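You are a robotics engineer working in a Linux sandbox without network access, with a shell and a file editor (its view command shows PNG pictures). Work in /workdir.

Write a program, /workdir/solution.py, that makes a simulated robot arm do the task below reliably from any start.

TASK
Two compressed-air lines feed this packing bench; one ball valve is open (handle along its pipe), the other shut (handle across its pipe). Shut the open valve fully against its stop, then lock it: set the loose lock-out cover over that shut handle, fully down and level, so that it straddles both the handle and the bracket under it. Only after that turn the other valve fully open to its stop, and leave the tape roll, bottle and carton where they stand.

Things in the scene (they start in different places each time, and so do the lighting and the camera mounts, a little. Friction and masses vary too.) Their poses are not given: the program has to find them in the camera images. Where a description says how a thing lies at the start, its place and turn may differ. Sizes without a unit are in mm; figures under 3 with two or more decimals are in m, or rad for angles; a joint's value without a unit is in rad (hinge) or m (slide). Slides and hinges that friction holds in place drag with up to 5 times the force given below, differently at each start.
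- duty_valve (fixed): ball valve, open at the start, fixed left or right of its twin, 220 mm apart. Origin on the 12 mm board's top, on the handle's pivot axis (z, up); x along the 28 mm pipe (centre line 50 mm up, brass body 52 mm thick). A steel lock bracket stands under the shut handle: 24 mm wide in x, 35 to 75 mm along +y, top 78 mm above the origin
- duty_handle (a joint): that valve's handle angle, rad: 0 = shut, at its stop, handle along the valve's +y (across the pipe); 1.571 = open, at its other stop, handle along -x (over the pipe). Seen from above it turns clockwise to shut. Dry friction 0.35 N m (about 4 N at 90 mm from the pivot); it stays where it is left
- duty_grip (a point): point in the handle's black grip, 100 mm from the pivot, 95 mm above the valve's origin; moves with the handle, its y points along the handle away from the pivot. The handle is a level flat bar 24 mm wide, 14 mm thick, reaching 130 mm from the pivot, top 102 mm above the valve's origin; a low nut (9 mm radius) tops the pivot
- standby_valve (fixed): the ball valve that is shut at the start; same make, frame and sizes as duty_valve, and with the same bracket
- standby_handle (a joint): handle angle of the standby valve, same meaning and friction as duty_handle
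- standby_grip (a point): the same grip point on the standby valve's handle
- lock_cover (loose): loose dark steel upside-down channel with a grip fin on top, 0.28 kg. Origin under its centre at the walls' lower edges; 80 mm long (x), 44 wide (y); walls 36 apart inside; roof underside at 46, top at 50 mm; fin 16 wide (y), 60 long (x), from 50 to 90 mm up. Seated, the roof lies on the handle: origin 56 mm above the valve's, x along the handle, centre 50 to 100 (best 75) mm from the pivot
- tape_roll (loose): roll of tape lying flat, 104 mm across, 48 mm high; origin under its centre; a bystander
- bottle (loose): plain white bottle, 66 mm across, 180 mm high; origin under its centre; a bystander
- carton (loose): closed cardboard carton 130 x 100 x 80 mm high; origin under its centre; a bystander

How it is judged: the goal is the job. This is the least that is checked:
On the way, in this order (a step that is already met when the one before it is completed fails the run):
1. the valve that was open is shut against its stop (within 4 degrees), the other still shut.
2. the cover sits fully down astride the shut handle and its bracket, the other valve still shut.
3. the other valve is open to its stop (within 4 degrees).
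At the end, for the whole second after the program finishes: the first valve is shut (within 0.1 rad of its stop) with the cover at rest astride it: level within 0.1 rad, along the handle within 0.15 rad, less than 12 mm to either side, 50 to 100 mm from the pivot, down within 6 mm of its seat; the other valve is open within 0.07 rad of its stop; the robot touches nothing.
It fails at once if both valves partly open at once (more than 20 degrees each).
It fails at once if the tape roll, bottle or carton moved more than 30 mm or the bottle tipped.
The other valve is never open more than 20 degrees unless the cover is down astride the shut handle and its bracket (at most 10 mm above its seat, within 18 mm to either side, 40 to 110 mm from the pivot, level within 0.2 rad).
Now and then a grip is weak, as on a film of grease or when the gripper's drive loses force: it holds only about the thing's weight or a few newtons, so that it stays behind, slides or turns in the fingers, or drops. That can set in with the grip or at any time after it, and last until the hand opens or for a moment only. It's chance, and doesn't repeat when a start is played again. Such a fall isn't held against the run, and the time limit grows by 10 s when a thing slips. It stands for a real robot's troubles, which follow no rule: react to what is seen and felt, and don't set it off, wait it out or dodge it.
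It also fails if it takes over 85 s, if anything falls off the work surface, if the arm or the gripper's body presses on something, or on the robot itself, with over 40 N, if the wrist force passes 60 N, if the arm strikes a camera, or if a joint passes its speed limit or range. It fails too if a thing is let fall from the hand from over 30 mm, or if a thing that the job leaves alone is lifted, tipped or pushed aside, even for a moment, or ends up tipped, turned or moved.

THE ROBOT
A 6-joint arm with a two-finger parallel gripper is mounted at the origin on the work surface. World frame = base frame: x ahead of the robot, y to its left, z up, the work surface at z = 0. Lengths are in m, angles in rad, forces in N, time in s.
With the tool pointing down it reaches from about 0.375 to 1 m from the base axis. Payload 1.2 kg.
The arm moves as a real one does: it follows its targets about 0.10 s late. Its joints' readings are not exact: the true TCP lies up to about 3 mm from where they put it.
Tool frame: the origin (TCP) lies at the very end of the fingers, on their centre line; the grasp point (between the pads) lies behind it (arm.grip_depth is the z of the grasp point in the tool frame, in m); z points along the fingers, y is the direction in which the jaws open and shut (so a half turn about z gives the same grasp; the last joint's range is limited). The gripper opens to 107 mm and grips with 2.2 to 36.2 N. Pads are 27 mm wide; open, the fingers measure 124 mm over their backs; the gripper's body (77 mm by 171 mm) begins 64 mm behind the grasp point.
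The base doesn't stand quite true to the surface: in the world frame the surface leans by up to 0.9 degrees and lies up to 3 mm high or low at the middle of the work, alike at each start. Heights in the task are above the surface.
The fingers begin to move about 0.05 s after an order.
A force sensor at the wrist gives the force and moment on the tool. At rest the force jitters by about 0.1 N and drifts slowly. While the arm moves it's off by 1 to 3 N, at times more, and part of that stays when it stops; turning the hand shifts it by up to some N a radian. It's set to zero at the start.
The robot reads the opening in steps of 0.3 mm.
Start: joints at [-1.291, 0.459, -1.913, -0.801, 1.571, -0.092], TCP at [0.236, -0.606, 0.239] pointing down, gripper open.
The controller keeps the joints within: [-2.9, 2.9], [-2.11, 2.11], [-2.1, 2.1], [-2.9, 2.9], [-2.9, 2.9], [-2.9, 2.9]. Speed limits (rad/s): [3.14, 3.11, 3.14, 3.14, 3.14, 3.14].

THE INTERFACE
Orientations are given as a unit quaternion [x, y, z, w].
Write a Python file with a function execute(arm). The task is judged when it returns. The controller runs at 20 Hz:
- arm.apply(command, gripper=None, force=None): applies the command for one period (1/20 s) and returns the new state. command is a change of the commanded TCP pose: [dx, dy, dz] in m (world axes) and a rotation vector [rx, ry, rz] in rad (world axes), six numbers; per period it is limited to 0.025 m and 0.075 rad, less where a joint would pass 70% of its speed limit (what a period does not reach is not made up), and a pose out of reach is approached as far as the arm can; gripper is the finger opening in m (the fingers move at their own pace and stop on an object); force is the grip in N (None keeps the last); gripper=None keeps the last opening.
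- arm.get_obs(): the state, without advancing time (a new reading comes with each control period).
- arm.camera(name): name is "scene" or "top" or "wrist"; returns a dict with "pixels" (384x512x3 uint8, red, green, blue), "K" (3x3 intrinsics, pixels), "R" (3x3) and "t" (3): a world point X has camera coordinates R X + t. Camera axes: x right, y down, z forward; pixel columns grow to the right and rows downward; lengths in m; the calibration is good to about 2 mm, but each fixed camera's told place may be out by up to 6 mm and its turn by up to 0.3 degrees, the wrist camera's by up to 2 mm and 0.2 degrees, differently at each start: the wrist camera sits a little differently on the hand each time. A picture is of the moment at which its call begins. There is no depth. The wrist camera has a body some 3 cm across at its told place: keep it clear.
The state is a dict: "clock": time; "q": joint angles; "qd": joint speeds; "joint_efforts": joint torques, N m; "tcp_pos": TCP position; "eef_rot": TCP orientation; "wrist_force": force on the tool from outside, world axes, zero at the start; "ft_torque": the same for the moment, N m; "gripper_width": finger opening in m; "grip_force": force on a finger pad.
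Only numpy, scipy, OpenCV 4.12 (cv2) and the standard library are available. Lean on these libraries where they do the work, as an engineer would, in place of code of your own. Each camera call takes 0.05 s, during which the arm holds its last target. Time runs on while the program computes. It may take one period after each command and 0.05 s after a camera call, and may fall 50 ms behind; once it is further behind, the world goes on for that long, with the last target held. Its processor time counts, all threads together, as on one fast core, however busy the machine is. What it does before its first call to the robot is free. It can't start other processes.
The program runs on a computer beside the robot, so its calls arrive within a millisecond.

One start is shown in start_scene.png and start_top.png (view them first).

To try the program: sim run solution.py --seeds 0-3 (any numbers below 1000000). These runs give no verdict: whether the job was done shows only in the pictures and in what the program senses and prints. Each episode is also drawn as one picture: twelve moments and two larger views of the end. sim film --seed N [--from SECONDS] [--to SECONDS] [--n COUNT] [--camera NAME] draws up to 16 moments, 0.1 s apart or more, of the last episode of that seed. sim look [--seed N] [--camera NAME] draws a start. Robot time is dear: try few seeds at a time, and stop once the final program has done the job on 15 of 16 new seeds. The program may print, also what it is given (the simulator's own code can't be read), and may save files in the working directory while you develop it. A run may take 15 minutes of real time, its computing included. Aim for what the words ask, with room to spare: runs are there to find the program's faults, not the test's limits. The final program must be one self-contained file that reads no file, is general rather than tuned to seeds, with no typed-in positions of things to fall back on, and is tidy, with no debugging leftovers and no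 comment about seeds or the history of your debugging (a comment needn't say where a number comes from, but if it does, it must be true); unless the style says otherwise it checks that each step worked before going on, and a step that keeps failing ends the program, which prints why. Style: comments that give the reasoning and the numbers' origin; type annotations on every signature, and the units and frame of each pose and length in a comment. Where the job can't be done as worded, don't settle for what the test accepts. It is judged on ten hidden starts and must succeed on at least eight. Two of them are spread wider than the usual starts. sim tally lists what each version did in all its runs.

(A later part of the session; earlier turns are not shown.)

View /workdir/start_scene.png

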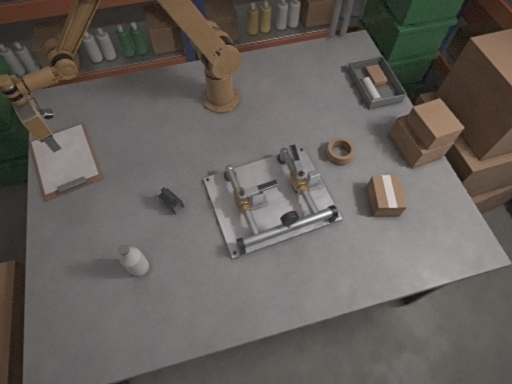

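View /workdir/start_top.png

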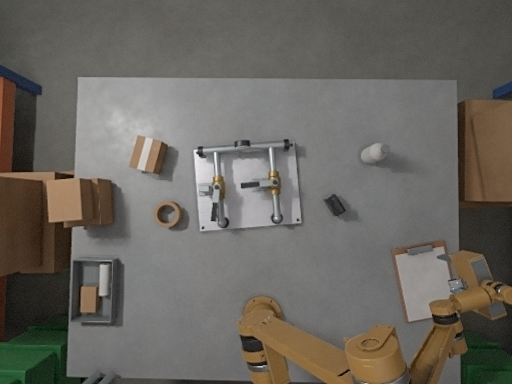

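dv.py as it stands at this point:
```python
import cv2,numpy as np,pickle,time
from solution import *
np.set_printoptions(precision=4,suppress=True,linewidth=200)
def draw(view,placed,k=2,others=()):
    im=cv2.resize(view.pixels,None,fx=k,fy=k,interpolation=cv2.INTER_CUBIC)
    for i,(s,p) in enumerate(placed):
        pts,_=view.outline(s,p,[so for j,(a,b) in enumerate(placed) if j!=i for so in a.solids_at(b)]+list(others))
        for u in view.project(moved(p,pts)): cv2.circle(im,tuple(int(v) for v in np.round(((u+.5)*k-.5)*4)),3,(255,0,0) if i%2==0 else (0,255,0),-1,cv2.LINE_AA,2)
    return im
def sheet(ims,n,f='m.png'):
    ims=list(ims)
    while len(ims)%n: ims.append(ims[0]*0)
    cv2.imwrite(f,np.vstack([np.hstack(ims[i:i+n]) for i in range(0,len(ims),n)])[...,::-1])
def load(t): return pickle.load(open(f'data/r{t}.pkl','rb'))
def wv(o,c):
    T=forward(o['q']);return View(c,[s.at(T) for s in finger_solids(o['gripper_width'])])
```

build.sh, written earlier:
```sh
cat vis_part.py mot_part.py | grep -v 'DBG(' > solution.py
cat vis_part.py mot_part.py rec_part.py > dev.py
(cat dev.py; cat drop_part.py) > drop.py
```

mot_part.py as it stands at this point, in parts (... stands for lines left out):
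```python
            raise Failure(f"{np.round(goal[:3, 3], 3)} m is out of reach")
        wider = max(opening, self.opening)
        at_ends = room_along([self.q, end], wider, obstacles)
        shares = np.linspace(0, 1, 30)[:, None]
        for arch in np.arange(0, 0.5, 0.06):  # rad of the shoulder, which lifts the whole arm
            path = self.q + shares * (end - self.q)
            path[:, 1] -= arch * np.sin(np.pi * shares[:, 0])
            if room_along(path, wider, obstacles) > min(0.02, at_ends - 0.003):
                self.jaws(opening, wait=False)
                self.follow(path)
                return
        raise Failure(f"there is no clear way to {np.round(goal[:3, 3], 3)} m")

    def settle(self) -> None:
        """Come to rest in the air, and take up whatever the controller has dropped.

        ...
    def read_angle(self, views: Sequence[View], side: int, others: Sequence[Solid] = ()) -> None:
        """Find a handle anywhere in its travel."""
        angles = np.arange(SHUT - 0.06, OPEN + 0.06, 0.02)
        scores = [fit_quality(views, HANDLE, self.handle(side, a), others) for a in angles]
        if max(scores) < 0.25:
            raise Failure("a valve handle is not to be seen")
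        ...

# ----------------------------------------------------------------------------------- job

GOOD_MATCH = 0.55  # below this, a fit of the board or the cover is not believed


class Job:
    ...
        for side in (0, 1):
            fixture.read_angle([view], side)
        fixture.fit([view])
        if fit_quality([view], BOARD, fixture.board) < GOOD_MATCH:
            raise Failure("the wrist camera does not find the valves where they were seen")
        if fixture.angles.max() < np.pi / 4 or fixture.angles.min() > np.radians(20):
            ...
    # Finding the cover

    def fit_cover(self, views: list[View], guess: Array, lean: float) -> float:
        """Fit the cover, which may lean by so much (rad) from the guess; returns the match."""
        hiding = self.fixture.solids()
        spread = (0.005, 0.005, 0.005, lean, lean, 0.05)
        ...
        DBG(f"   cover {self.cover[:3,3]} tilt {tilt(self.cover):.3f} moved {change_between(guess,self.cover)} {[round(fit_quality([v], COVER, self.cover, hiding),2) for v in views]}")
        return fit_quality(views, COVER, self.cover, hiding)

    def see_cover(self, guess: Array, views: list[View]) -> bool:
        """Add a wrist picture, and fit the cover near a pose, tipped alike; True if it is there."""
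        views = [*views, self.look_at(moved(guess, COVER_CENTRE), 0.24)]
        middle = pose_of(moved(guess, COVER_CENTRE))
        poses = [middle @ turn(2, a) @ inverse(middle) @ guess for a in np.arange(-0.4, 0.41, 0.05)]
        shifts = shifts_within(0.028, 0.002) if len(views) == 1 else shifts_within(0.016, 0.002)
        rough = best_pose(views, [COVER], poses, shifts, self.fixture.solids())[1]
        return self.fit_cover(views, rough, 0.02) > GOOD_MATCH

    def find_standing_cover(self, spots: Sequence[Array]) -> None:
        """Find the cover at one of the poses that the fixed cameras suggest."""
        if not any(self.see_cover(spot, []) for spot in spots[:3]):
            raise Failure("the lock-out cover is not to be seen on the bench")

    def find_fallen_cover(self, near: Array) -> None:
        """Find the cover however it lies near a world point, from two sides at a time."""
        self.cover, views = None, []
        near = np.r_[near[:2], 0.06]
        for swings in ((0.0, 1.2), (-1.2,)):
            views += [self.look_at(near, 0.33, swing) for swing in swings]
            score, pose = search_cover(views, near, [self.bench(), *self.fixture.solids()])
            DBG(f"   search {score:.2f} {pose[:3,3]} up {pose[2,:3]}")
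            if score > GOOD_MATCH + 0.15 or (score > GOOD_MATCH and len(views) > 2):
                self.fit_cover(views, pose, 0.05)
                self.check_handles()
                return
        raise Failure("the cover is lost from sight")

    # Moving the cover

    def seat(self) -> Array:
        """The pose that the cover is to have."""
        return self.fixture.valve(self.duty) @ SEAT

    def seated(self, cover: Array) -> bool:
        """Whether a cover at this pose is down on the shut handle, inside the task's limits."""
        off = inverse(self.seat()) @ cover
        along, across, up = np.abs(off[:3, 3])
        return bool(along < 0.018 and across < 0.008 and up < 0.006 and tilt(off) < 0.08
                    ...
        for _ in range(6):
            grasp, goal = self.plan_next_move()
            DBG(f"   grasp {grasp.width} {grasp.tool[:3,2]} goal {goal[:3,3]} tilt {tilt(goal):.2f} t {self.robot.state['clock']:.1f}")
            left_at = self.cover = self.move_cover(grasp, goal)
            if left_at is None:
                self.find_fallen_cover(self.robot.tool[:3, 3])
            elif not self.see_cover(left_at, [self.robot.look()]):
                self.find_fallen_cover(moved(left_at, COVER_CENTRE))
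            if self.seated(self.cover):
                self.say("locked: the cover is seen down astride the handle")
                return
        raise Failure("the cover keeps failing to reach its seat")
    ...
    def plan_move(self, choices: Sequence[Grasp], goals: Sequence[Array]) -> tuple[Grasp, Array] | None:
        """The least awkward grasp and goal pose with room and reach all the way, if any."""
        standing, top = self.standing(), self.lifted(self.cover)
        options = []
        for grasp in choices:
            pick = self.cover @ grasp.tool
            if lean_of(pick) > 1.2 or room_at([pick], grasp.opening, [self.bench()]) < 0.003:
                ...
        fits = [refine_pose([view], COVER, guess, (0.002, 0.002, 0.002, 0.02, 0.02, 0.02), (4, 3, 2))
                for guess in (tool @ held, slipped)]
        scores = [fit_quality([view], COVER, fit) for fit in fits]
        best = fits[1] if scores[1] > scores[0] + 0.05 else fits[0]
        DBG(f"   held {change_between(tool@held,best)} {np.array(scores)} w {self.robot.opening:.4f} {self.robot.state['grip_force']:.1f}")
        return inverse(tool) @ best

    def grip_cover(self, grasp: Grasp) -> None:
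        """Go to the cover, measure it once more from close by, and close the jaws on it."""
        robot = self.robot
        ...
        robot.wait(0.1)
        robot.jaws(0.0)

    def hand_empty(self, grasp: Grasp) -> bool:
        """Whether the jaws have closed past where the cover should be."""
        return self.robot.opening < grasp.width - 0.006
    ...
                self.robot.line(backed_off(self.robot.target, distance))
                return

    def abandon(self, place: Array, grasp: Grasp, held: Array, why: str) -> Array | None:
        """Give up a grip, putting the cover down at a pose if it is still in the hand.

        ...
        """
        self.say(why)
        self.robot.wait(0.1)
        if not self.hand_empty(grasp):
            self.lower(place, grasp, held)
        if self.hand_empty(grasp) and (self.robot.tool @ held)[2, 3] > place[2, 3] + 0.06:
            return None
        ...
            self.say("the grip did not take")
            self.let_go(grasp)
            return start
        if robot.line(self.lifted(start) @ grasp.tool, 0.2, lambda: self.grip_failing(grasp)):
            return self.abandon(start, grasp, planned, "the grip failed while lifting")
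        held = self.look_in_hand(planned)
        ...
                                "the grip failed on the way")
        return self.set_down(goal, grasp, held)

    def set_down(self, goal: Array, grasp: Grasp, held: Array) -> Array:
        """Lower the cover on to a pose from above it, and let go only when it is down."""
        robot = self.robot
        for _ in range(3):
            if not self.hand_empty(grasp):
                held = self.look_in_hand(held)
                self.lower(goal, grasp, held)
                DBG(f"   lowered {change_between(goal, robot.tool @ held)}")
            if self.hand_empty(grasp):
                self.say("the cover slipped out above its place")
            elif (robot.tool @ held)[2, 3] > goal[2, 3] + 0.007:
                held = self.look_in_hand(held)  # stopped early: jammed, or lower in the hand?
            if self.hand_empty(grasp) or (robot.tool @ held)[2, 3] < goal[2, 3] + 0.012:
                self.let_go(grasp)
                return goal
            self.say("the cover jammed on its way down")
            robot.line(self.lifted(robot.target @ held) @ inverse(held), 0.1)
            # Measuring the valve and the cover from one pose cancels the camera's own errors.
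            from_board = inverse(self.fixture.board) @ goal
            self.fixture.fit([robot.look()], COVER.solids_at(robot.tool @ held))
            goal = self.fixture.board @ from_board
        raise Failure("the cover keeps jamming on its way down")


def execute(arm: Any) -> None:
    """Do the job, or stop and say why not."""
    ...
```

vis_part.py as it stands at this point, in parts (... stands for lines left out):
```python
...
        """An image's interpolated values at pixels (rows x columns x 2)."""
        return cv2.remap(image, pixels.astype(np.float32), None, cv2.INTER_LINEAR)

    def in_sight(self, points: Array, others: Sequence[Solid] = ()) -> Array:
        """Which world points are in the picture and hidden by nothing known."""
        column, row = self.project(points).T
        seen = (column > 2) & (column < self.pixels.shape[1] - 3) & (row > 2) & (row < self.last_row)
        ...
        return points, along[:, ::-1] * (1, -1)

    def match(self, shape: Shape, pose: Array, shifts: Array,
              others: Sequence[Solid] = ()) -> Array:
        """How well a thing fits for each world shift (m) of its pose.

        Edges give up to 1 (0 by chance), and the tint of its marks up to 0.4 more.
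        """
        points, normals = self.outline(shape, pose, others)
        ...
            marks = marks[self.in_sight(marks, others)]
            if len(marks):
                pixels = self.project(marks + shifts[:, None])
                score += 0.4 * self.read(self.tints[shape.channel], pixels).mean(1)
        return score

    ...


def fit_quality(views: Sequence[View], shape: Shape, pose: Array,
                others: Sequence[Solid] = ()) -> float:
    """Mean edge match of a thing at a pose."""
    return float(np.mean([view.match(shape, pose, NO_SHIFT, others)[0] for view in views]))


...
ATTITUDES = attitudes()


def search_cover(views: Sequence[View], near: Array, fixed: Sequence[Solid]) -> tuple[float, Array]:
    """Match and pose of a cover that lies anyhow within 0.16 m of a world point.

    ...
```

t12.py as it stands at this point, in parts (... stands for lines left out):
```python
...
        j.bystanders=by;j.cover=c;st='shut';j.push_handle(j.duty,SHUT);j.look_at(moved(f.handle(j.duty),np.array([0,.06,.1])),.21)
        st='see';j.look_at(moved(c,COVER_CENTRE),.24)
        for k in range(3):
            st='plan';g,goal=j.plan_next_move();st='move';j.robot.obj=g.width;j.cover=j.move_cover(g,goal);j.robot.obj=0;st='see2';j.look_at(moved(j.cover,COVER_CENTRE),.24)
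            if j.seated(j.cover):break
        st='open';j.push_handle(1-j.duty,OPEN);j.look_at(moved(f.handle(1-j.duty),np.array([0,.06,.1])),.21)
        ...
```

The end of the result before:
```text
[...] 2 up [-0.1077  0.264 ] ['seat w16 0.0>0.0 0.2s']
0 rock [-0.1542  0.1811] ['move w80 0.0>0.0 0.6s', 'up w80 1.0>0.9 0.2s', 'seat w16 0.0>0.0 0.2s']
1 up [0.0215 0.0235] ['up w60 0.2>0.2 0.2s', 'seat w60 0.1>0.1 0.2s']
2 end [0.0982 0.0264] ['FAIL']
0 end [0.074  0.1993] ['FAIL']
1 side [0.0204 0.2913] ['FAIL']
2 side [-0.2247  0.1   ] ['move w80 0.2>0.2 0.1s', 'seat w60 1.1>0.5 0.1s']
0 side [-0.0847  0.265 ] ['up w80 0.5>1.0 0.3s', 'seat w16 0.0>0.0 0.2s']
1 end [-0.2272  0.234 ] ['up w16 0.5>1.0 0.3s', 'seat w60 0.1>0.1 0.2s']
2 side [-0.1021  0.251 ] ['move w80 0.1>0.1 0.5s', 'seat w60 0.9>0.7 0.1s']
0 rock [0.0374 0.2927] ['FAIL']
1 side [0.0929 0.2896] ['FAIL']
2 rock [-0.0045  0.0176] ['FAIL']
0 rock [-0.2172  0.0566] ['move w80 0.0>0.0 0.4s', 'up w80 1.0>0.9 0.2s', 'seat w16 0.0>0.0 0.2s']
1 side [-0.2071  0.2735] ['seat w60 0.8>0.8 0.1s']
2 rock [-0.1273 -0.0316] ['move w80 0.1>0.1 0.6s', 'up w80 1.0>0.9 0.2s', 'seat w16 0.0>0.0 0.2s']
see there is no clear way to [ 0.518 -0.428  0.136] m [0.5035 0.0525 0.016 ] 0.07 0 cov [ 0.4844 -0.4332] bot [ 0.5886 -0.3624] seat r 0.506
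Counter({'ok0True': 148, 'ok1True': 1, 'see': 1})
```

```bash
cd /workdir; python3 - <<'E'
s=open('mot_part.py').read()
def rep(a,b):
    global s
    assert s.count(a)==1,(a,s.count(a))
    s=s.replace(a,b)
rep('''        shares = np.linspace(0, 1, 30)[:, None]
        for arch in np.arange(0, 0.5, 0.06):  # rad of the shoulder, which lifts the whole arm
            path = self.q + shares * (end - self.q)
            path[:, 1] -= arch * np.sin(np.pi * shares[:, 0])
''','''        phase = np.linspace(0, np.pi, 40)  # a half ellipse, which rises steeply at its ends
        for arch in np.arange(0, 0.5, 0.04):  # rad of the shoulder, which lifts the whole arm
            path = self.q + np.outer((1 - np.cos(phase)) / 2, end - self.q)
            path[:, 1] -= arch * np.sin(phase)
''')
rep('''        options = []
        for grasp in choices:''','''        if clearance(sweep(COVER_POINTS, straight(self.cover, top, 16)[3:]), standing) < -0.003:
            return None  # it lies under something
        options = []
        for grasp in choices:''')
open('mot_part.py','w').write(s)
E
sh build.sh; OMP_NUM_THREADS=1 python3 t12.py; sim run drop.py --seeds 10-14 | grep -v -E "push lean|inspect" | cut -c1-200
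```

```text
Counter({'ok0True': 149, 'ok1True': 1})
seed 10: ran (67.67 s, 7.57 s of it while the program computed)
  peaks (forces smoothed over 0.04 s; joint_speed as a share of its limit): {'wrist_N': 16.24, 'joint_speed': 0.47}
  printed:
      5.0 s  the left valve is the open one
       [ 0.6022 -0.0087  0.0155] [0.0701 1.5076] 0.81 0.89
     13.7 s  shut: felt the stop, and the handle is seen within 0.4 degrees of it
       cover [ 0.3856  0.2453 -0.0007] tilt 0.035 moved [ 0.0016 -0.0017 -0.0007 -0.0189 -0.0295  0.0303] [1.0]
       grasp 0.016 [ 0.  0. -1.] goal [0.62   0.1754 0.0705] tilt 0.02 t 15.0
       cover [0.3853 0.2445 0.0016] tilt 0.051 moved [-0.0003 -0.0007  0.0022 -0.0205 -0.0023 -0.0055] [0.97, 0.65]
       held [ 0.0022  0.0024 -0.0007  0.0053  0.0001 -0.0003] [0.915  0.9113] w 0.0161 35.4
    FORCED DROP 0.14562202020256526 [0.4892 0.2282 0.2122]
     20.9 s  the grip failed on the way
       search 0.76 [0.5339 0.354  0.1067] up [ 0.3399 -0.5564 -0.7582]
       cover [0.5334 0.3549 0.107 ] tilt 2.431 moved [-0.0005  0.0009  0.0004 -0.0072  0.0015  0.0173] [0.75, 0.75]
       grasp 0.08 [-0.      0.8632  0.5048] goal [0.372 0.291 0.08 ] tilt 2.43 t 24.4
       cover [0.5333 0.3551 0.107 ] tilt 2.432 moved [-0.0001  0.0003 -0.      0.0006 -0.0011  0.0008] [0.76, 0.76, 0.23]
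     32.0 s  the grip did not take
       cover [0.5194 0.3658 0.1059] tilt 2.435 moved [-0.     -0.0008 -0.0011  0.0014 -0.0032 -0.0118] [0.38, 0.3]
       search 0.93 [0.4677 0.3851 0.0429] up [ 0.0171  0.9347 -0.355 ]
       cover [0.4676 0.3849 0.0431] tilt 1.940 moved [-0.0001 -0.0002  0.0001  0.0027  0.007   0.0035] [0.91, 0.94]
       grasp 0.08 [-0.     -0.929   0.3702] goal [0.4776 0.3468 0.0392] tilt 1.94 t 37.2
       cover [0.468  0.3852 0.0396] tilt 1.923 moved [ 0.0004  0.0004 -0.0035 -0.0055 -0.0186 -0.0019] [0.93, 0.94, 1.03]
       held [ 0.0006 -0.0011 -0.0014 -0.0099 -0.0172 -0.0018] [1.1175 1.1175] w 0.0794 35.9
       held [ 0.     -0.0003 -0.0004  0.0069  0.0037 -0.0023] [0.8775 0.8775] w 0.0794 35.9
       lowered [ 0.0001 -0.0001 -0.0003 -0.0004  0.0004 -0.0002]
       cover [0.4777 0.3459 0.0385] tilt 1.934 moved [ 0.0001  0.0011 -0.0007  0.0277 -0.014   0.0004] [0.85, 0.36]
       grasp 0.08 [-0.     -0.8674 -0.4976] goal [ 0.444   0.34   -0.0002] tilt 0.00 t 54.0
       cover [0.4774 0.3452 0.0399] tilt 1.933 moved [-0.0002 -0.0006  0.0014  0.0025 -0.0008  0.0033] [0.78, 0.44, 0.81]
       held [ 0.0014 -0.0032 -0.0002  0.0001  0.009  -0.0109] [0.7677 0.7113] w 0.0797 36.0
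       held [-0.0004 -0.0018 -0.0021 -0.0443  0.012  -0.006 ] [1.0098 0.9565] w 0.0797 36.0
       lowered [ 0.0001  0.0005 -0.0015  0.0015 -0.0017  0.0021]
    stopped: there is no clear way to [0.488 0.326 0.125] m
    REC 91640
seed 11: ran (32.33 s, 5.48 s of it while the program computed)
  peaks (forces smoothed over 0.04 s; joint_speed as a share of its limit): {'wrist_N': 20.1, 'joint_speed': 0.44}
  printed:
      5.6 s  the right valve is the open one
       [ 0.6773 -0.0863  0.0166] [1.3711 0.0134] 0.74 0.82
     13.7 s  shut: felt the stop, and the handle is seen within 0.2 degrees of it
       cover [ 0.3735  0.3939 -0.0008] tilt 0.003 moved [ 0.0005 -0.0001 -0.0008  0.0031 -0.0013  0.0133] [0.94]
       grasp 0.06 [ 0.     -0.0998 -0.995 ] goal [ 0.6715 -0.1216  0.0737] tilt 0.01 t 15.9
       cover [ 0.3739  0.3953 -0.0017] tilt 0.022 moved [ 0.0004  0.0014 -0.0009  0.0169 -0.0072  0.0035] [0.96, 0.94]
       held [ 0.0005 -0.0004  0.0005 -0.0052 -0.0035 -0.0012] [1.0171 1.0171] w 0.0600 35.8
    FORCED DROP 0.13836821635281132 [0.6564 0.0051 0.2142]
     23.0 s  the grip failed on the way
       search 1.01 [ 0.7116 -0.0951  0.0542] up [-0.0285  0.9514 -0.3068]
       cover [ 0.7109 -0.0946  0.0544] tilt 1.889 moved [-0.0007  0.0005  0.0002 -0.007  -0.0116 -0.0246] [1.05, 1.0]
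    stopped: the cover lies where the hand can't take it
    REC 68554
seed 12: ran (42.77 s, 1.87 s of it while the program computed)
  peaks (forces smoothed over 0.04 s; joint_speed as a share of its limit): {'wrist_N': 20.44, 'joint_speed': 0.53}
  printed:
      5.1 s  the left valve is the open one
       [ 0.5445 -0.0635  0.0174] [0.0395 1.3753] 0.77 0.91
     13.7 s  shut: felt the stop, and the handle is seen within 0.1 degrees of it
       cover [0.4969 0.23   0.0009] tilt 0.012 moved [ 0.0009  0.      0.0009 -0.0022 -0.0121  0.0122] [0.99]
       grasp 0.016 [ 0. -0. -1.] goal [0.5609 0.121  0.0726] tilt 0.01 t 14.9
       cover [0.4964 0.2297 0.002 ] tilt 0.013 moved [-0.0004 -0.0004  0.0011 -0.0015 -0.0008 -0.0017] [0.99, 0.83]
    FORCED DROP 0.14338418251838195 [0.4955 0.2299 0.0633]
     18.5 s  the grip failed while lifting
       cover [0.4964 0.2296 0.0023] tilt 0.014 moved [-0.0001 -0.0001  0.0003 -0.0003 -0.0004 -0.0019] [0.79, 0.91]
       grasp 0.016 [ 0. -0. -1.] goal [0.5609 0.121  0.0726] tilt 0.01 t 21.4
       cover [0.4962 0.2294 0.0031] tilt 0.013 moved [-0.0002 -0.0002  0.0008 -0.0042  0.0029 -0.0013] [0.79, 0.9, 0.79]
       held [-0.0001  0.      0.0001  0.0013  0.0092  0.0043] [0.9157 0.9157] w 0.0157 35.9
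       held [-0.0001 -0.0001  0.0001 -0.0049 -0.0024 -0.0013] [0.8272 0.8272] w 0.0157 35.9
       lowered [-0.     -0.     -0.0002 -0.      0.0004  0.0001]
       cover [0.5611 0.1212 0.0731] tilt 0.020 moved [ 0.0001  0.0001  0.0005  0.0013 -0.0058 -0.0023] [0.76, 0.88]
     33.1 s  locked: the cover is seen down astride the handle
     41.4 s  open: felt the stop, and the handle is seen within 0.2 degrees of it
    REC 90142
seed 13: ran (30.94 s, 5.04 s of it while the program computed)
  peaks (forces smoothed over 0.04 s; joint_speed as a share of its limit): {'wrist_N': 17.68, 'joint_speed': 0.45}
  printed:
      5.7 s  the left valve is the open one
       [0.6791 0.0054 0.0185] [0.072  1.4195] 0.75 0.82
     14.6 s  shut: felt the stop, and the handle is seen within 0.0 degrees of it
       cover [0.4869 0.3047 0.0024] tilt 0.001 moved [-0.0001  0.0007  0.0024  0.0006 -0.0008 -0.0071] [0.79]
       grasp 0.06 [ 0.     -0.1987 -0.9801] goal [0.691  0.1894 0.074 ] tilt 0.01 t 16.2
       cover [0.4877 0.305  0.0036] tilt 0.018 moved [ 0.0008  0.0003  0.0012 -0.0036 -0.0171  0.0008] [0.8, 0.98]
       held [ 0.0015 -0.0004 -0.001  -0.0088  0.0043 -0.0007] [0.9849 0.9849] w 0.0600 36.0
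    FORCED DROP 0.15013603090306687 [0.5751 0.267  0.2162]
     21.9 s  the grip failed on the way
       search 0.94 [0.74   0.2876 0.0413] up [-0.0296  0.9489 -0.3141]
       cover [0.7402 0.2874 0.0412] tilt 1.892 moved [ 0.0003 -0.0002 -0.0001 -0.0013 -0.0007  0.0025] [0.95, 0.94]
    stopped: the cover lies where the hand can't take it
    REC 98061
seed 14: ran (35.59 s, 1.49 s of it while the program computed)
  peaks (forces smoothed over 0.04 s; joint_speed as a share of its limit): {'wrist_N': 20.95, 'joint_speed': 0.5}
  printed:
      5.4 s  the right valve is the open one
       [0.6998 0.0255 0.0187] [1.4879 0.0396] 0.61 0.77
     13.9 s  shut: felt the stop, and the handle is seen within 0.7 degrees of it
       cover [ 0.388  -0.2851  0.002 ] tilt 0.031 moved [ 0.002  -0.0001  0.002   0.0006 -0.0307  0.0023] [0.83]
       grasp 0.06 [ 0.     -0.1987 -0.9801] goal [ 0.7028 -0.0091  0.0747] tilt 0.01 t 15.6
       cover [ 0.3877 -0.2853  0.0019] tilt 0.028 moved [-0.0003 -0.0002 -0.     -0.0055  0.0036  0.0004] [0.82, 0.91]
       held [-0.0002  0.0003  0.0002 -0.0038  0.004  -0.0012] [0.9294 0.9294] w 0.0600 36.0
    FORCED DROP 0.03705505334309636 [ 0.6898 -0.0344  0.216 ]
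       held [-0.0442 -0.0056 -0.0025 -0.0687  0.594   0.0012] [0.1918 0.4671] w 0.0328 0.0
       lowered [-0.0438 -0.0063  0.0768 -0.0686  0.5873 -0.0004]
     22.6 s  the cover slipped out above its place
       cover [ 0.7042 -0.0057  0.0745] tilt 0.010 moved [-0.0006 -0.0006 -0.0002 -0.0062  0.01    0.0048] [0.72, 0.7]
     25.2 s  locked: the cover is seen down astride the handle
     34.2 s  open: felt the stop, and the handle is seen within 0.1 degrees of it
    REC 11613
seed 10 drawn, picture: /workdir/pics/film_37_10.png
seed 11 drawn, picture: /workdir/pics/film_37_11.png
seed 12 drawn, picture: /workdir/pics/film_37_12.png
seed 13 drawn, picture: /workdir/pics/film_37_13.png
seed 14 drawn, picture: /workdir/pics/film_37_14.png
5 run
```

```bash
cd /workdir; python3 - <<'E'
from dv import *
W=[(o,c) for n,o,c in load(91640)['cam'] if n=='wrist']
print([round(o['clock'],1) for o,c in W])
sheet([W[i][1]['pixels'] for i in range(6,18)],4)
E
```

View /workdir/m.png

```text
[0.0, 5.0, 13.7, 15.0, 16.9, 19.9, 22.9, 24.4, 29.8, 33.5, 34.7, 35.6, 37.2, 40.7, 43.9, 46.3, 51.2, 54.0, 55.9, 59.0, 61.4, 66.2]
```

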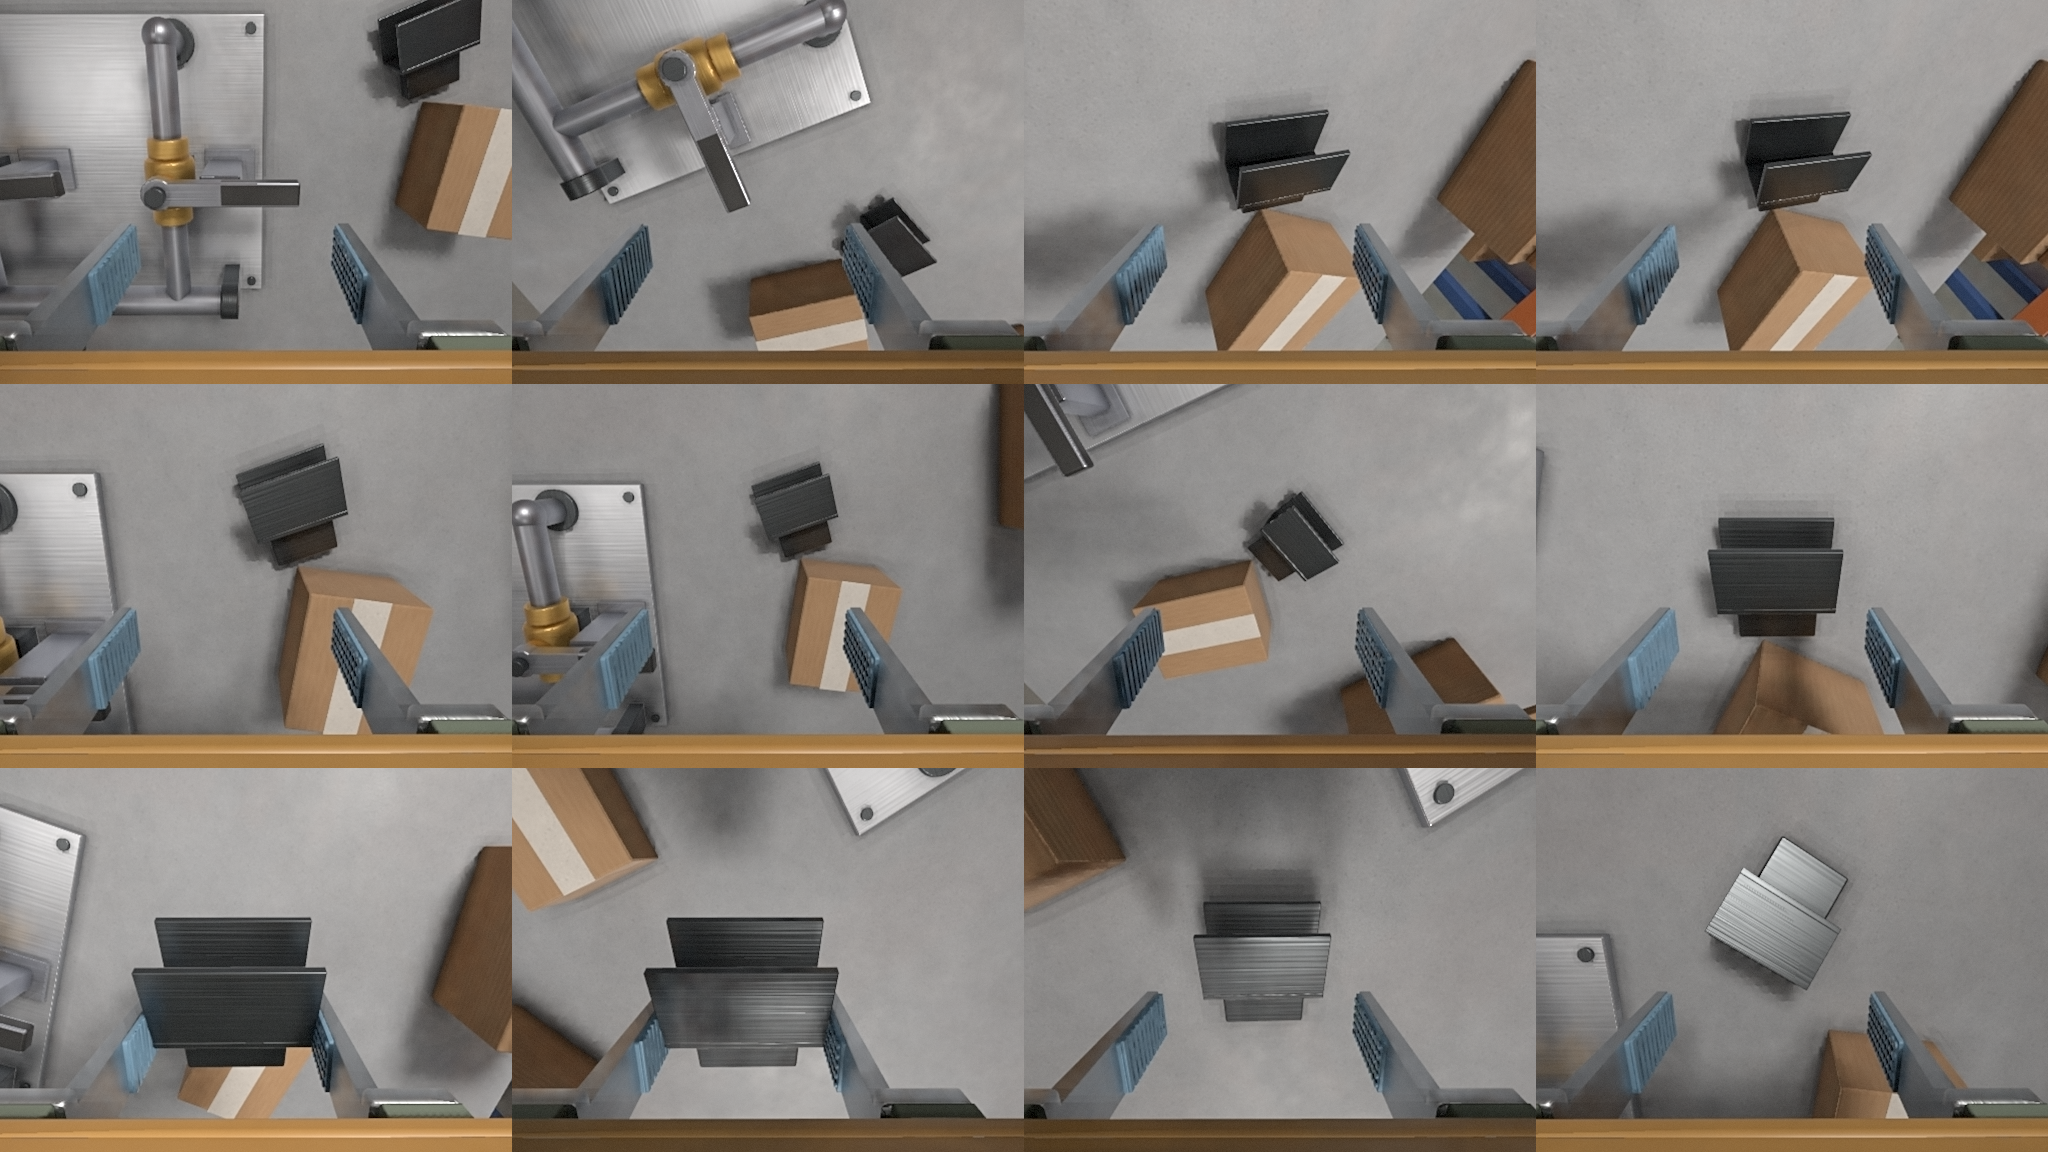

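```bash
cd /workdir; cat > t13.py <<'E'
from dv import *
import dataclasses
E_=Shape(COVER.lines,COVER.solids,[],.005)
W=[(o,c) for n,o,c in load(91640)['cam'] if n=='wrist']
V=[wv(*w) for w in W]
def rep(n,vs,p): print(n,[(round(fit_quality([v],E_,p),2),round(fit_quality([v],COVER,p),2),len(v.outline(COVER,p,[])[0])) for v in vs])
bench=box((-2,2),(-2,2),(-.2,-.002))
for idx,near in (((10,11,12),(.47,.38,.05)),((16,17,18),(.477,.34,.05))):
    vs=[V[i] for i in idx];s,p=search_cover(vs[::2],np.array(near),[bench]);print(s,p[:3,3],tilt(p));rep('true',vs+[V[6],V[7]],p)
    c=moved(p,COVER_CENTRE)
    for sub in (vs[:1],vs[1:2],vs[:2],vs[1:]):
        q=best_pose(sub,[COVER],[pose_of((*c[:2],0),(0,0,a)) for a in np.arange(0,3.14,.05)],shifts_within(.028,.002))[1]
        q=refine_pose(sub,COVER,q,(.005,.005,.005,.02,.02,.05));rep('  false upright',sub,q)
# cover 35 mm along the handle / empty seat
W=[(o,c) for n,o,c in load(78223)['cam'] if n=='wrist'];V=[wv(*w) for w in W]
seat=pose_of((.5385,-.1367,.0731),(0,0,.08+np.pi/2))
for n,sub in (('empty',V[1:3]),('off',V[6:8]),('seated',V[-3:-1])):
    q=best_pose(sub,[COVER],[seat@turn(2,a) for a in np.arange(-.4,.41,.05)],shifts_within(.016,.002))[1]
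    q=refine_pose(sub,COVER,q,(.005,.005,.005,.02,.02,.05));rep(n,sub,q);print(change_between(seat,q))
E
OMP_NUM_THREADS=1 python3 t13.py
```

```text
0.9072541265043463 [0.4676 0.385  0.0399] 1.9029722584435729
true [(0.47, 0.87, 108), (0.51, 0.91, 110), (0.57, 0.95, 151), (0.11, 0.47, 132), (0.3, 0.65, 71)]
  false upright [(0.35, 0.74, 131)]
  false upright [(0.38, 0.78, 160)]
  false upright [(0.35, 0.74, 130), (0.37, 0.77, 160)]
  false upright [(0.38, 0.78, 158), (0.25, 0.63, 191)]
0.34440579118324055 [0.4444 0.3763 0.0184] 1.9703231075987238
true [(0.2, 0.43, 102), (0.01, 0.11, 127), (0.27, 0.65, 90), (-0.04, 0.18, 79), (-0.04, 0.11, 150)]
  false upright [(0.31, 0.56, 145)]
  false upright [(0.17, 0.34, 137)]
  false upright [(0.33, 0.57, 144), (0.2, 0.29, 136)]
  false upright [(0.33, 0.37, 149), (0.19, 0.44, 133)]
empty [(0.0, 0.05, 187), (0.24, 0.42, 142)]
[-0.008   0.0011 -0.0013  0.0009  0.0019 -0.0053]
off [(0.23, 0.58, 148), (0.14, 0.46, 167)]
[-0.0057  0.0153 -0.009  -0.0002 -0.0123  0.0511]
seated [(0.45, 0.76, 166), (0.47, 0.87, 148)]
[ 0.0015  0.0004 -0.0023  0.0031 -0.0391  0.0083]
```

```bash
cd /workdir; python3 - <<'E'
s=open('vis_part.py').read()
def rep(a,b):
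    global s
    assert s.count(a)==1,(a,s.count(a))
    s=s.replace(a,b)
rep('''              others: Sequence[Solid] = ()) -> Array:
        """How well a thing fits''','''              others: Sequence[Solid] = (), tint: float = 0.4) -> Array:
        """How well a thing fits''')
rep("and the tint of its marks up to 0.4 more","and the look of its marks up to `tint` more")
rep("score += 0.4 * self.read","score += tint * self.read")
rep('''    """Mean edge match of a thing at a pose."""
    return float(np.mean([view.match(shape, pose, NO_SHIFT, others)[0] for view in views]))''','''    """Mean match of a thing at a pose; by default of its edges alone, which survive glare."""
    return float(np.mean([view.match(shape, pose, NO_SHIFT, others, tint)[0] for view in views]))''')
rep('''                others: Sequence[Solid] = ()) -> float:
    """Mean match''','''                others: Sequence[Solid] = (), tint: float = 0.0) -> float:
    """Mean match''')
a=s.index("def search_cover")
s=s[:a]+'''def dark_patches(views: Sequence[View], near: Array, solids: Sequence[Solid]) -> Array:
    """Up to two points (world) within 0.24 m of near, outside solids, that two views show dark."""
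    steps, heights = np.arange(-0.24, 0.241, 0.008), np.arange(0.02, 0.15, 0.008)
    cells = grid(near[0] + steps, near[1] + steps, heights)
    shades = []
    for view in views:
        image = view.tints["shade"].copy()
        image[view.last_row:] = 0
        pixels = view.project(cells).reshape(len(steps), -1, 2)
        shades.append(view.read(cv2.GaussianBlur(image, (0, 0), 12), pixels).ravel())
    dark = np.sort(shades, axis=0)[-2]  # the second darkest, since the steel may glare in some
    for solid in solids:
        some = np.flatnonzero(dark > 0.2)
        dark[some[solid.distance(cells[some]) < 0.008]] = 0
    tops = ndimage.maximum_filter(dark.reshape(len(steps), len(steps), -1), 11).ravel()
    peaks = (dark == tops) & (dark >= 0.7 * dark.max())
    return cells[peaks][np.argsort(-dark[peaks])[:2]]


def search_cover(views: Sequence[View], centres: Array, hint: Array, solids: Sequence[Solid]) -> Array:
    """The pose of a cover that lies anyhow about one of the centres (world), or near the hint."""
    soft = [view.softened() for view in views[-2:]]
    shifts = shifts_within(0.014, 0.007, (-0.02, -0.01, 0, 0.01))
    rough = [best_pose(soft, [COVER], [pose_of(centre) @ attitude], shifts)
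             for centre in centres for attitude in ATTITUDES]
    guesses = [pose for _, pose in sorted(rough, key=lambda guess: -guess[0])[:14]]
    guesses.append(best_pose(views, [COVER], [hint], shifts_within(0.03, 0.003))[1])
    fits = []
    for guess in guesses:
        middle = guess @ pose_of(COVER_CENTRE)
        change = refine(views, lambda x: [(COVER, nudged(middle, x) @ pose_of(-COVER_CENTRE))],
                        (0.008, 0.008, 0.008, 0.2, 0.2, 0.2), (12, 9, 6, 4, 3))
        pose = nudged(middle, change) @ pose_of(-COVER_CENTRE)
        # It must rest on something: neither sunk into it nor afloat.
        unlikely = max(abs(clearance(moved(pose, COVER_POINTS), solids)) - 0.007, 0)
        fits.append((fit_quality(views, COVER, pose, solids, 0.4) - 15 * unlikely, pose))
    return max(fits, key=lambda fit: fit[0])[1]
'''
open('vis_part.py','w').write(s)

s=open('mot_part.py').read()
rep('''        scores = [fit_quality(views, HANDLE, self.handle(side, a), others) for a in angles]''','''        scores = [fit_quality(views, HANDLE, self.handle(side, a), others, 0.4) for a in angles]''')
rep('''GOOD_MATCH = 0.55  # below this, a fit of the board or the cover is not believed
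''','''# Edge matches: true poses gave 0.45 to 0.6 in clear pictures and about 0.35 under glare.
CLEAR_MATCH, FAIR_MATCH = 0.42, 0.3
''')
rep("fit_quality([view], BOARD, fixture.board) < GOOD_MATCH","fit_quality([view], BOARD, fixture.board) < FAIR_MATCH")
a=s.index("        phase = np.linspace");b=s.index("    def settle")
s=s[:a]+'''        phase = np.linspace(0, np.pi, 40)  # a half ellipse, which rises steeply at its ends
        best_room, best_path = -np.inf, None
        for arch in np.arange(0, 0.5, 0.04):  # rad of the shoulder, which lifts the whole arm
            path = self.q + np.outer((1 - np.cos(phase)) / 2, end - self.q)
            path[:, 1] -= arch * np.sin(phase)
            room = room_along(path, wider, obstacles)
            if room > best_room + 0.001:
                best_room, best_path = room, path
            if room > min(0.02, at_ends - 0.002):
                break
        if best_room < min(0.006, at_ends - 0.004):
            raise Failure(f"there is no clear way to {np.round(goal[:3, 3], 3)} m")
        self.jaws(opening, wait=False)
        self.follow(best_path)

'''+s[b:]
a=s.index("    def see_cover");b=s.index("    # Moving the cover")
s=s[:a]+'''    def see_cover(self, guess: Array, views: list[View]) -> bool:
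        """Add wrist pictures, and fit the cover near a pose, tipped alike; True if it is there."""
        middle = pose_of(moved(guess, COVER_CENTRE))
        poses = [middle @ turn(2, a) @ inverse(middle) @ guess for a in np.arange(-0.4, 0.41, 0.05)]
        shifts = shifts_within(0.016 if views else 0.028, 0.002)
        # Glare on the steel depends on the direction of view, so a poor match earns another.
        for swing, needed in ((0.0, CLEAR_MATCH), (1.2, FAIR_MATCH)):
            views = [*views, self.look_at(middle[:3, 3], 0.24, swing)]
            rough = best_pose(views, [COVER], poses, shifts, self.fixture.solids())[1]
            if self.fit_cover(views, rough, 0.02) > needed:
                return True
        return False

    def find_standing_cover(self, spots: Sequence[Array]) -> None:
        """Find the cover at one of the poses that the fixed cameras suggest."""
        if not any(self.see_cover(spot, []) for spot in spots[:3]):
            raise Failure("the lock-out cover is not to be seen on the bench")

    def find_fallen_cover(self, hint: Array) -> None:
        """Find the cover however it lies, not far from the pose at which it was expected."""
        self.cover = None
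        solids = [self.bench(), *self.standing()]
        near = np.r_[moved(hint, COVER_CENTRE)[:2], 0.06]
        views = [self.look_at(near, 0.35, -1.0)]
        for swing, needed in ((0.0, CLEAR_MATCH), (1.0, CLEAR_MATCH), (0.0, FAIR_MATCH)):
            views.append(self.look_at(near, 0.35, swing))
            patches = dark_patches(views, near, solids)
            centred, near = np.linalg.norm((patches[0] - near)[:2]) < 0.1, patches[0]
            DBG(f"   patches {patches.tolist()}")
            if centred or needed == FAIR_MATCH:  # else aim at it first: it may be half out of view
                if self.fit_cover(views, search_cover(views, patches, hint, solids), 0.05) > needed:
                    self.say(f"found the cover, tipped by {np.degrees(tilt(self.cover)):.0f} degrees")
                    self.check_handles()
                    return
        raise Failure("the cover is lost from sight")

'''+s[b:]
a=s.index("            left_at = self.cover = ");b=s.index("            if self.seated(self.cover):\n                self.say")
s=s[:a]+'''            left_at, sure = self.move_cover(grasp, goal)
            self.cover = left_at
            if not (sure and self.see_cover(left_at, [self.robot.look()])):
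                self.find_fallen_cover(left_at)
'''+s[b:]
rep('''        best = fits[1] if scores[1] > scores[0] + 0.05 else fits[0]''','''        best = fits[1] if scores[1] > max(scores[0] + 0.05, FAIR_MATCH) else fits[0]''')
a=s.index("    def grip_cover");b=s.index("    def hand_empty")
s=s[:a]+'''    def grip_cover(self, grasp: Grasp) -> bool:
        """Measure the cover once more from close by and grip it; True if it is in the jaws."""
        robot = self.robot
        robot.travel(backed_off(self.cover @ grasp.tool, APPROACH), self.obstacles(), grasp.opening)
        robot.jaws(grasp.opening)
        self.fit_cover([*self.cover_views, robot.look()], self.cover, 0.02)
        if not robot.touch(self.cover @ grasp.tool, 0.05, 6):
            robot.wait(0.1)
            robot.jaws(0.0)
        return abs(robot.opening - grasp.width) < 0.005

'''+s[b:]
a=s.index("    def abandon");b=s.index("        if robot.line(self.lifted(start)")
s=s[:a]+'''    def abandon(self, place: Array, grasp: Grasp, held: Array, why: str) -> tuple[Array, bool]:
        """Give up a grip, putting the cover down at a pose if it is still in the hand."""
        self.say(why)
        self.robot.wait(0.1)
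        if not self.hand_empty(grasp):
            self.lower(place, grasp, held)
        # If it slid out less than 60 mm up, it had some 30 mm to fall, and stays as it was.
        fell = self.hand_empty(grasp) and (self.robot.tool @ held)[2, 3] > place[2, 3] + 0.06
        if not fell:
            self.let_go(grasp)
        return place, not fell

    def move_cover(self, grasp: Grasp, goal: Array) -> tuple[Array, bool]:
        """Take the cover to a goal pose.

        Returns the pose at which it should now be, and whether that is sure rather than a guess.
        """
        robot = self.robot
        if not self.grip_cover(grasp):
            self.say("the jaws missed the cover")
            self.let_go(grasp)
            return self.cover, False
        start, planned, self.cover = self.cover, inverse(grasp.tool), None
'''+s[b:]
rep('''    def set_down(self, goal: Array, grasp: Grasp, held: Array) -> Array:''','''    def set_down(self, goal: Array, grasp: Grasp, held: Array) -> tuple[Array, bool]:''')
a=s.index('''            if not self.hand_empty(grasp):
                held = self.look_in_hand(held)''');b=s.index('''            self.say("the cover jammed''')
s=s[:a]+'''            held = self.look_in_hand(held)
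            if not self.hand_empty(grasp):
                self.lower(goal, grasp, held)
                DBG(f"   lowered {change_between(goal, robot.tool @ held)}")
            if (robot.tool @ held)[2, 3] > goal[2, 3] + 0.007:
                held = self.look_in_hand(held)  # stopped early: jammed, or lower in the hand?
            if self.hand_empty(grasp):
                self.say("the cover slipped out above its place")
                self.let_go(grasp)
                return goal, False
            if (robot.tool @ held)[2, 3] < goal[2, 3] + 0.012:
                self.let_go(grasp)
                return goal, True
'''+s[b:]
rep('''        """Fit the cover, which may lean by so much (rad) from the guess; returns the match."""''','''        """Fit the cover, which may lean by so much (rad) from the guess; returns the edge match."""''')
open('mot_part.py','w').write(s)
E
sed -i 's/j.cover=j.move_cover(g,goal)/j.cover=j.move_cover(g,goal)[0]/' t12.py; sed -i 's/range(150)/range(40)/' t12.py
sh build.sh; OMP_NUM_THREADS=1 python3 t12.py; sim run drop.py --seeds 10 | grep -v -E "push lean|inspect" | cut -c1-200;  sim run drop.py --seeds 15-17 | grep -v -E "push lean|inspect" | cut -c1-200
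```

```text
Counter({'ok0True': 39, 'ok1True': 1})
seed 10: ran (63.96 s, 5.36 s of it while the program computed)
  peaks (forces smoothed over 0.04 s; joint_speed as a share of its limit): {'wrist_N': 15.99, 'joint_speed': 0.4}
  printed:
      5.1 s  the left valve is the open one
       [ 0.6021 -0.0087  0.0154] [0.0694 1.5075] 0.81 0.56
     13.6 s  shut: felt the stop, and the handle is seen within 0.3 degrees of it
       cover [ 0.3848  0.2458 -0.001 ] tilt 0.019 moved [ 0.0008 -0.0012 -0.001  -0.0108 -0.0156  0.0243] [0.6]
       grasp 0.016 [ 0.  0. -1.] goal [0.62   0.1753 0.0706] tilt 0.02 t 15.0
       cover [0.3849 0.2442 0.0011] tilt 0.053 moved [ 0.0001 -0.0016  0.0021 -0.0373 -0.0079 -0.    ] [0.58, 0.28]
       held [ 0.0039  0.0054  0.0028  0.0694 -0.0459  0.0057] [0.4818 0.5364] w 0.0161 35.5
    FORCED DROP 0.14562202020256526 [0.4894 0.229  0.2108]
     20.9 s  the grip failed on the way
       patches [[0.6291197389740117, 0.34778534928107907, 0.1], [0.5251197389740117, 0.283785349281079, 0.044]]
       patches [[0.5171197389740119, 0.27578534928107923, 0.036000000000000004], [0.629119738974012, 0.3477853492810793, 0.1]]
       patches [[0.5171197389740121, 0.27578534928107945, 0.036000000000000004], [0.6291197389740122, 0.3477853492810795, 0.1]]
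       cover [0.5246 0.2216 0.0359] tilt 1.885 moved [ 0.     -0.     -0.001   0.0028  0.0015 -0.0024] [0.4, 0.6, 0.4, 0.44]
     28.7 s  found the cover, tipped by 108 degrees
       grasp 0.06 [-0.     -0.929   0.3702] goal [0.417  0.3825 0.035 ] tilt 1.89 t 33.0
       cover [0.5246 0.2218 0.0397] tilt 1.869 moved [-0.      0.0002  0.0037  0.0155  0.0038  0.0027] [0.4, 0.57, 0.42, 0.44, 0.36]
     37.7 s  the grip failed while lifting
       cover [0.5254 0.2224 0.0376] tilt 1.892 moved [ 0.0008  0.0006 -0.0021 -0.0202 -0.014   0.0091] [0.55, 0.33]
       grasp 0.06 [-0.     -0.929   0.3702] goal [0.4169 0.3826 0.0352] tilt 1.89 t 42.4
       cover [0.5256 0.2225 0.0379] tilt 1.895 moved [ 0.0001  0.0001  0.0003 -0.0007 -0.0065  0.0028] [0.56, 0.33, 0.52]
       held [ 0.0006 -0.0006  0.0016 -0.0062 -0.0032 -0.0079] [0.5477 0.5477] w 0.0600 35.9
       held [-0.002   0.001  -0.0004 -0.0061 -0.0169 -0.0063] [0.5367 0.6872] w 0.0600 35.9
       lowered [ 0.      0.0001  0.0001 -0.0002  0.0013  0.0001]
       cover [0.4153 0.3831 0.035 ] tilt 1.922 moved [ 0.0004  0.0005 -0.0002  0.0001 -0.0341  0.0097] [0.56, 0.34]
       grasp 0.08 [-0.     -0.8674 -0.4976] goal [ 0.412   0.372  -0.0003] tilt 0.00 t 57.2
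       cover [0.4151 0.3826 0.035 ] tilt 1.921 moved [-0.0003 -0.0005  0.      0.0061 -0.0031 -0.0014] [0.51, 0.37, 0.23]
       held [ 0.0228 -0.0124 -0.0212  0.1789  0.3655  0.0158] [0.1356 0.382 ] w 0.0797 35.8
     62.5 s  the cover has shifted in the hand
    stopped: the way to [0.364 0.413 0.198] m is out of reach
    REC 91640
seed 10 drawn, picture: /workdir/pics/film_38_10.png
1 run
seed 15: stopped at 85.00 s: out of time (85.0 s, 16.52 s of it while the program computed)
  peaks (forces smoothed over 0.04 s; joint_speed as a share of its limit): {'wrist_N': 16.62, 'joint_speed': 0.54}
  printed:
      5.0 s  the right valve is the open one
       [ 0.5775 -0.1106  0.0178] [1.539  0.0082] 0.65 0.53
     13.8 s  shut: felt the stop, and the handle is seen within 0.9 degrees of it
       cover [0.4055 0.2692 0.0006] tilt 0.003 moved [-0.0005  0.0002  0.0006 -0.0015 -0.0023  0.0067] [0.44]
       grasp 0.016 [ 0.  0. -1.] goal [ 0.5721 -0.1451  0.0738] tilt 0.02 t 15.7
       cover [0.4071 0.2694 0.002 ] tilt 0.023 moved [ 0.0016  0.0002  0.0014 -0.0088 -0.0187 -0.0091] [0.43, 0.43]
       held [ 0.0011 -0.0016 -0.0004 -0.0033 -0.0027 -0.0026] [0.563 0.563] w 0.0157 35.9
    FORCED DROP 0.10037985362905887 [ 0.5692 -0.0535  0.2156]
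     22.2 s  the grip failed on the way
       patches [[0.5875891279766182, -0.08279698305466715, 0.1], [0.5235891279766182, -0.3387969830546674, 0.132]]
       cover [ 0.5715 -0.1214  0.0754] tilt 1.860 moved [-0.0002  0.0003 -0.0007  0.01    0.0027 -0.0018] [0.51, 0.48]
     24.8 s  found the cover, tipped by 107 degrees
       grasp 0.044 [-0.9738  0.      0.2272] goal [0.5645 0.1765 0.0587] tilt 1.86 t 28.9
       cover [ 0.5705 -0.1214  0.0791] tilt 1.858 moved [-0.0009 -0.      0.0037  0.0066  0.0079 -0.0138] [0.48, 0.5, 0.37]
       held [ 0.0025  0.0049 -0.0005 -0.0019  0.0004  0.004 ] [0.3496 0.4462] w 0.0439 35.8
       held [-0.     -0.0002 -0.0002  0.0039 -0.0014  0.0035] [0.4494 0.4982] w 0.0439 35.8
       lowered [-0.0002 -0.0001  0.0064 -0.0006  0.0015 -0.    ]
       cover [0.5649 0.1746 0.0573] tilt 1.834 moved [ 0.0003 -0.0007 -0.0014  0.0202  0.0174  0.0018] [0.31, 0.39]
       cover [0.5669 0.1762 0.0569] tilt 1.823 moved [ 0.0002  0.0009 -0.0018  0.0041  0.0633  0.0237] [0.5, 0.3, 0.52]
       grasp 0.016 [-0.7174 -0.     -0.6967] goal [ 0.5718 -0.145   0.074 ] tilt 0.02 t 43.9
       cover [0.5669 0.1763 0.0566] tilt 1.817 moved [-0.      0.0001 -0.0003  0.0038  0.0039  0.0012] [0.5, 0.3, 0.52, 0.02]
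     48.0 s  the jaws missed the cover
       patches [[0.5824748309743267, 0.21244702131680115, 0.02], [0.4624748309743266, 0.07644702131680103, 0.12400000000000001]]
       cover [0.624  0.2052 0.0546] tilt 1.802 moved [ 0.0002 -0.0002  0.0002  0.0003  0.0088 -0.0062] [0.35, 0.29]
       patches [[0.582474830974327, 0.21244702131680138, 0.036000000000000004], [0.46247483097432684, 0.07644702131680126, 0.12400000000000001]]
       cover [0.6247 0.2062 0.0593] tilt 1.830 moved [ 0.0001 -0.0002  0.0003 -0.004   0.0044 -0.0009] [0.31, 0.36, 0.38]
       patches [[0.5824748309743272, 0.2124470213168016, 0.02], [0.5744748309743272, 0.2124470213168016, 0.076]]
       cover [0.6243 0.206  0.0604] tilt 1.832 moved [-0.     -0.0002  0.0006 -0.0046 -0.0002 -0.0019] [0.32, 0.37, 0.35, 0.38]
     63.4 s  found the cover, tipped by 105 degrees
       grasp 0.016 [-0.7174  0.     -0.6967] goal [ 0.5726 -0.1448  0.073 ] tilt 0.02 t 68.5
       cover [0.625  0.2059 0.0571] tilt 1.835 moved [ 0.0007 -0.0001 -0.0033  0.0004 -0.0028 -0.0025] [0.32, 0.39, 0.35, 0.38, 0.55]
       held [-0.0003 -0.0013  0.0004 -0.0062  0.0071  0.0056] [0.5783 0.3598] w 0.0157 35.9
       held [ 0.0004 -0.      0.0001 -0.0025 -0.001  -0.0113] [0.5283 0.5367] w 0.0157 35.9
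       lowered [-0.0007 -0.0009 -0.0018 -0.0043  0.0019  0.0006]
       cover [ 0.5724 -0.1459  0.0706] tilt 0.036 moved [ 0.0018  0.001  -0.0024 -0.0004 -0.0158  0.008 ] [0.48, 0.38]
     83.2 s  locked: the cover is seen down astride the handle
seed 16: ran (29.96 s, 4.96 s of it while the program computed)
  peaks (forces smoothed over 0.04 s; joint_speed as a share of its limit): {'wrist_N': 21.38, 'joint_speed': 0.41}
  printed:
      5.5 s  the left valve is the open one
       [0.5019 0.0226 0.0164] [0.0851 1.4909] 0.76 0.58
     14.6 s  shut: felt the stop, and the handle is seen within 0.7 degrees of it
       cover [0.5817 0.3799 0.0043] tilt 0.011 moved [ 0.0007 -0.0001  0.0043 -0.     -0.0114 -0.0067] [0.56]
       grasp 0.06 [ 0.     -0.0998 -0.995 ] goal [0.5091 0.2073 0.0716] tilt 0.01 t 15.8
       cover [0.5815 0.3804 0.0054] tilt 0.008 moved [-0.0003  0.0005  0.001  -0.0021  0.0035 -0.0062] [0.55, 0.48]
       held [ 0.0014  0.0003 -0.0005  0.0056 -0.016   0.0027] [0.6185 0.6185] w 0.0600 36.0
    FORCED DROP 0.06591848520380472 [0.5392 0.2631 0.2131]
     21.3 s  the grip failed on the way
       patches [[0.5644087796298646, 0.2792141453017789, 0.044], [0.5484087796298646, 0.2712141453017789, 0.09200000000000001]]
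       cover [0.5765 0.2428 0.0397] tilt 1.890 moved [ 0.0001  0.0001 -0.0008 -0.0017 -0.0044  0.0009] [0.53, 0.55]
     24.3 s  found the cover, tipped by 108 degrees
    stopped: the cover lies where the hand can't take it
    REC 77122
seed 17: ran (41.94 s, 14.49 s of it while the program computed)
  peaks (forces smoothed over 0.04 s; joint_speed as a share of its limit): {'wrist_N': 15.38, 'joint_speed': 0.42}
  printed:
      5.9 s  the right valve is the open one
       [ 0.6162 -0.0093  0.0174] [1.5648 0.0658] 0.78 0.52
     14.9 s  shut: felt the stop, and the handle is seen within 0.2 degrees of it
       cover [0.4056 0.2954 0.0013] tilt 0.007 moved [-0.0004  0.0004  0.0013  0.0063  0.0027 -0.0008] [0.5]
       grasp 0.016 [ 0.  0. -1.] goal [ 0.614  -0.045   0.0743] tilt 0.01 t 16.7
       cover [0.4063 0.2956 0.0014] tilt 0.010 moved [ 0.0007  0.0002  0.0001  0.0002 -0.0101  0.0006] [0.49, 0.47]
       held [ 0.0009 -0.0006 -0.0001 -0.0063 -0.0082  0.0008] [0.594 0.594] w 0.0157 36.0
    FORCED DROP 0.15827855796487578 [0.5665 0.0999 0.2155]
     22.5 s  the grip failed on the way
       patches [[0.6088316949513642, -0.03102949318144766, 0.148], [0.6168316949513643, -0.03102949318144766, 0.09200000000000001]]
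       cover [ 0.6121 -0.077   0.0832] tilt 0.805 moved [-0.0003 -0.0002  0.0005  0.0016  0.0021 -0.007 ] [0.25, 0.17]
       patches [[0.6088316949513645, -0.03102949318144744, 0.148], [0.6168316949513645, -0.03102949318144744, 0.09200000000000001]]
       cover [ 0.6065 -0.0752  0.0806] tilt 0.770 moved [ 0.0005  0.0007 -0.002   0.0047  0.0083  0.0106] [0.27, 0.18, 0.12]
       patches [[0.6088316949513647, -0.031029493181447217, 0.148], [0.6168316949513647, -0.031029493181447217, 0.09200000000000001]]
       cover [0.5996 0.0023 0.1321] tilt 1.250 moved [-0.0002  0.001   0.0025  0.0132  0.0112 -0.0063] [0.17, 0.1, 0.15, 0.27]
    stopped: the cover is lost from sight
    REC 16528
seed 15 drawn, picture: /workdir/pics/film_41_15.png
seed 16 drawn, picture: /workdir/pics/film_41_16.png
seed 17 drawn, picture: /workdir/pics/film_41_17.png
3 run
```

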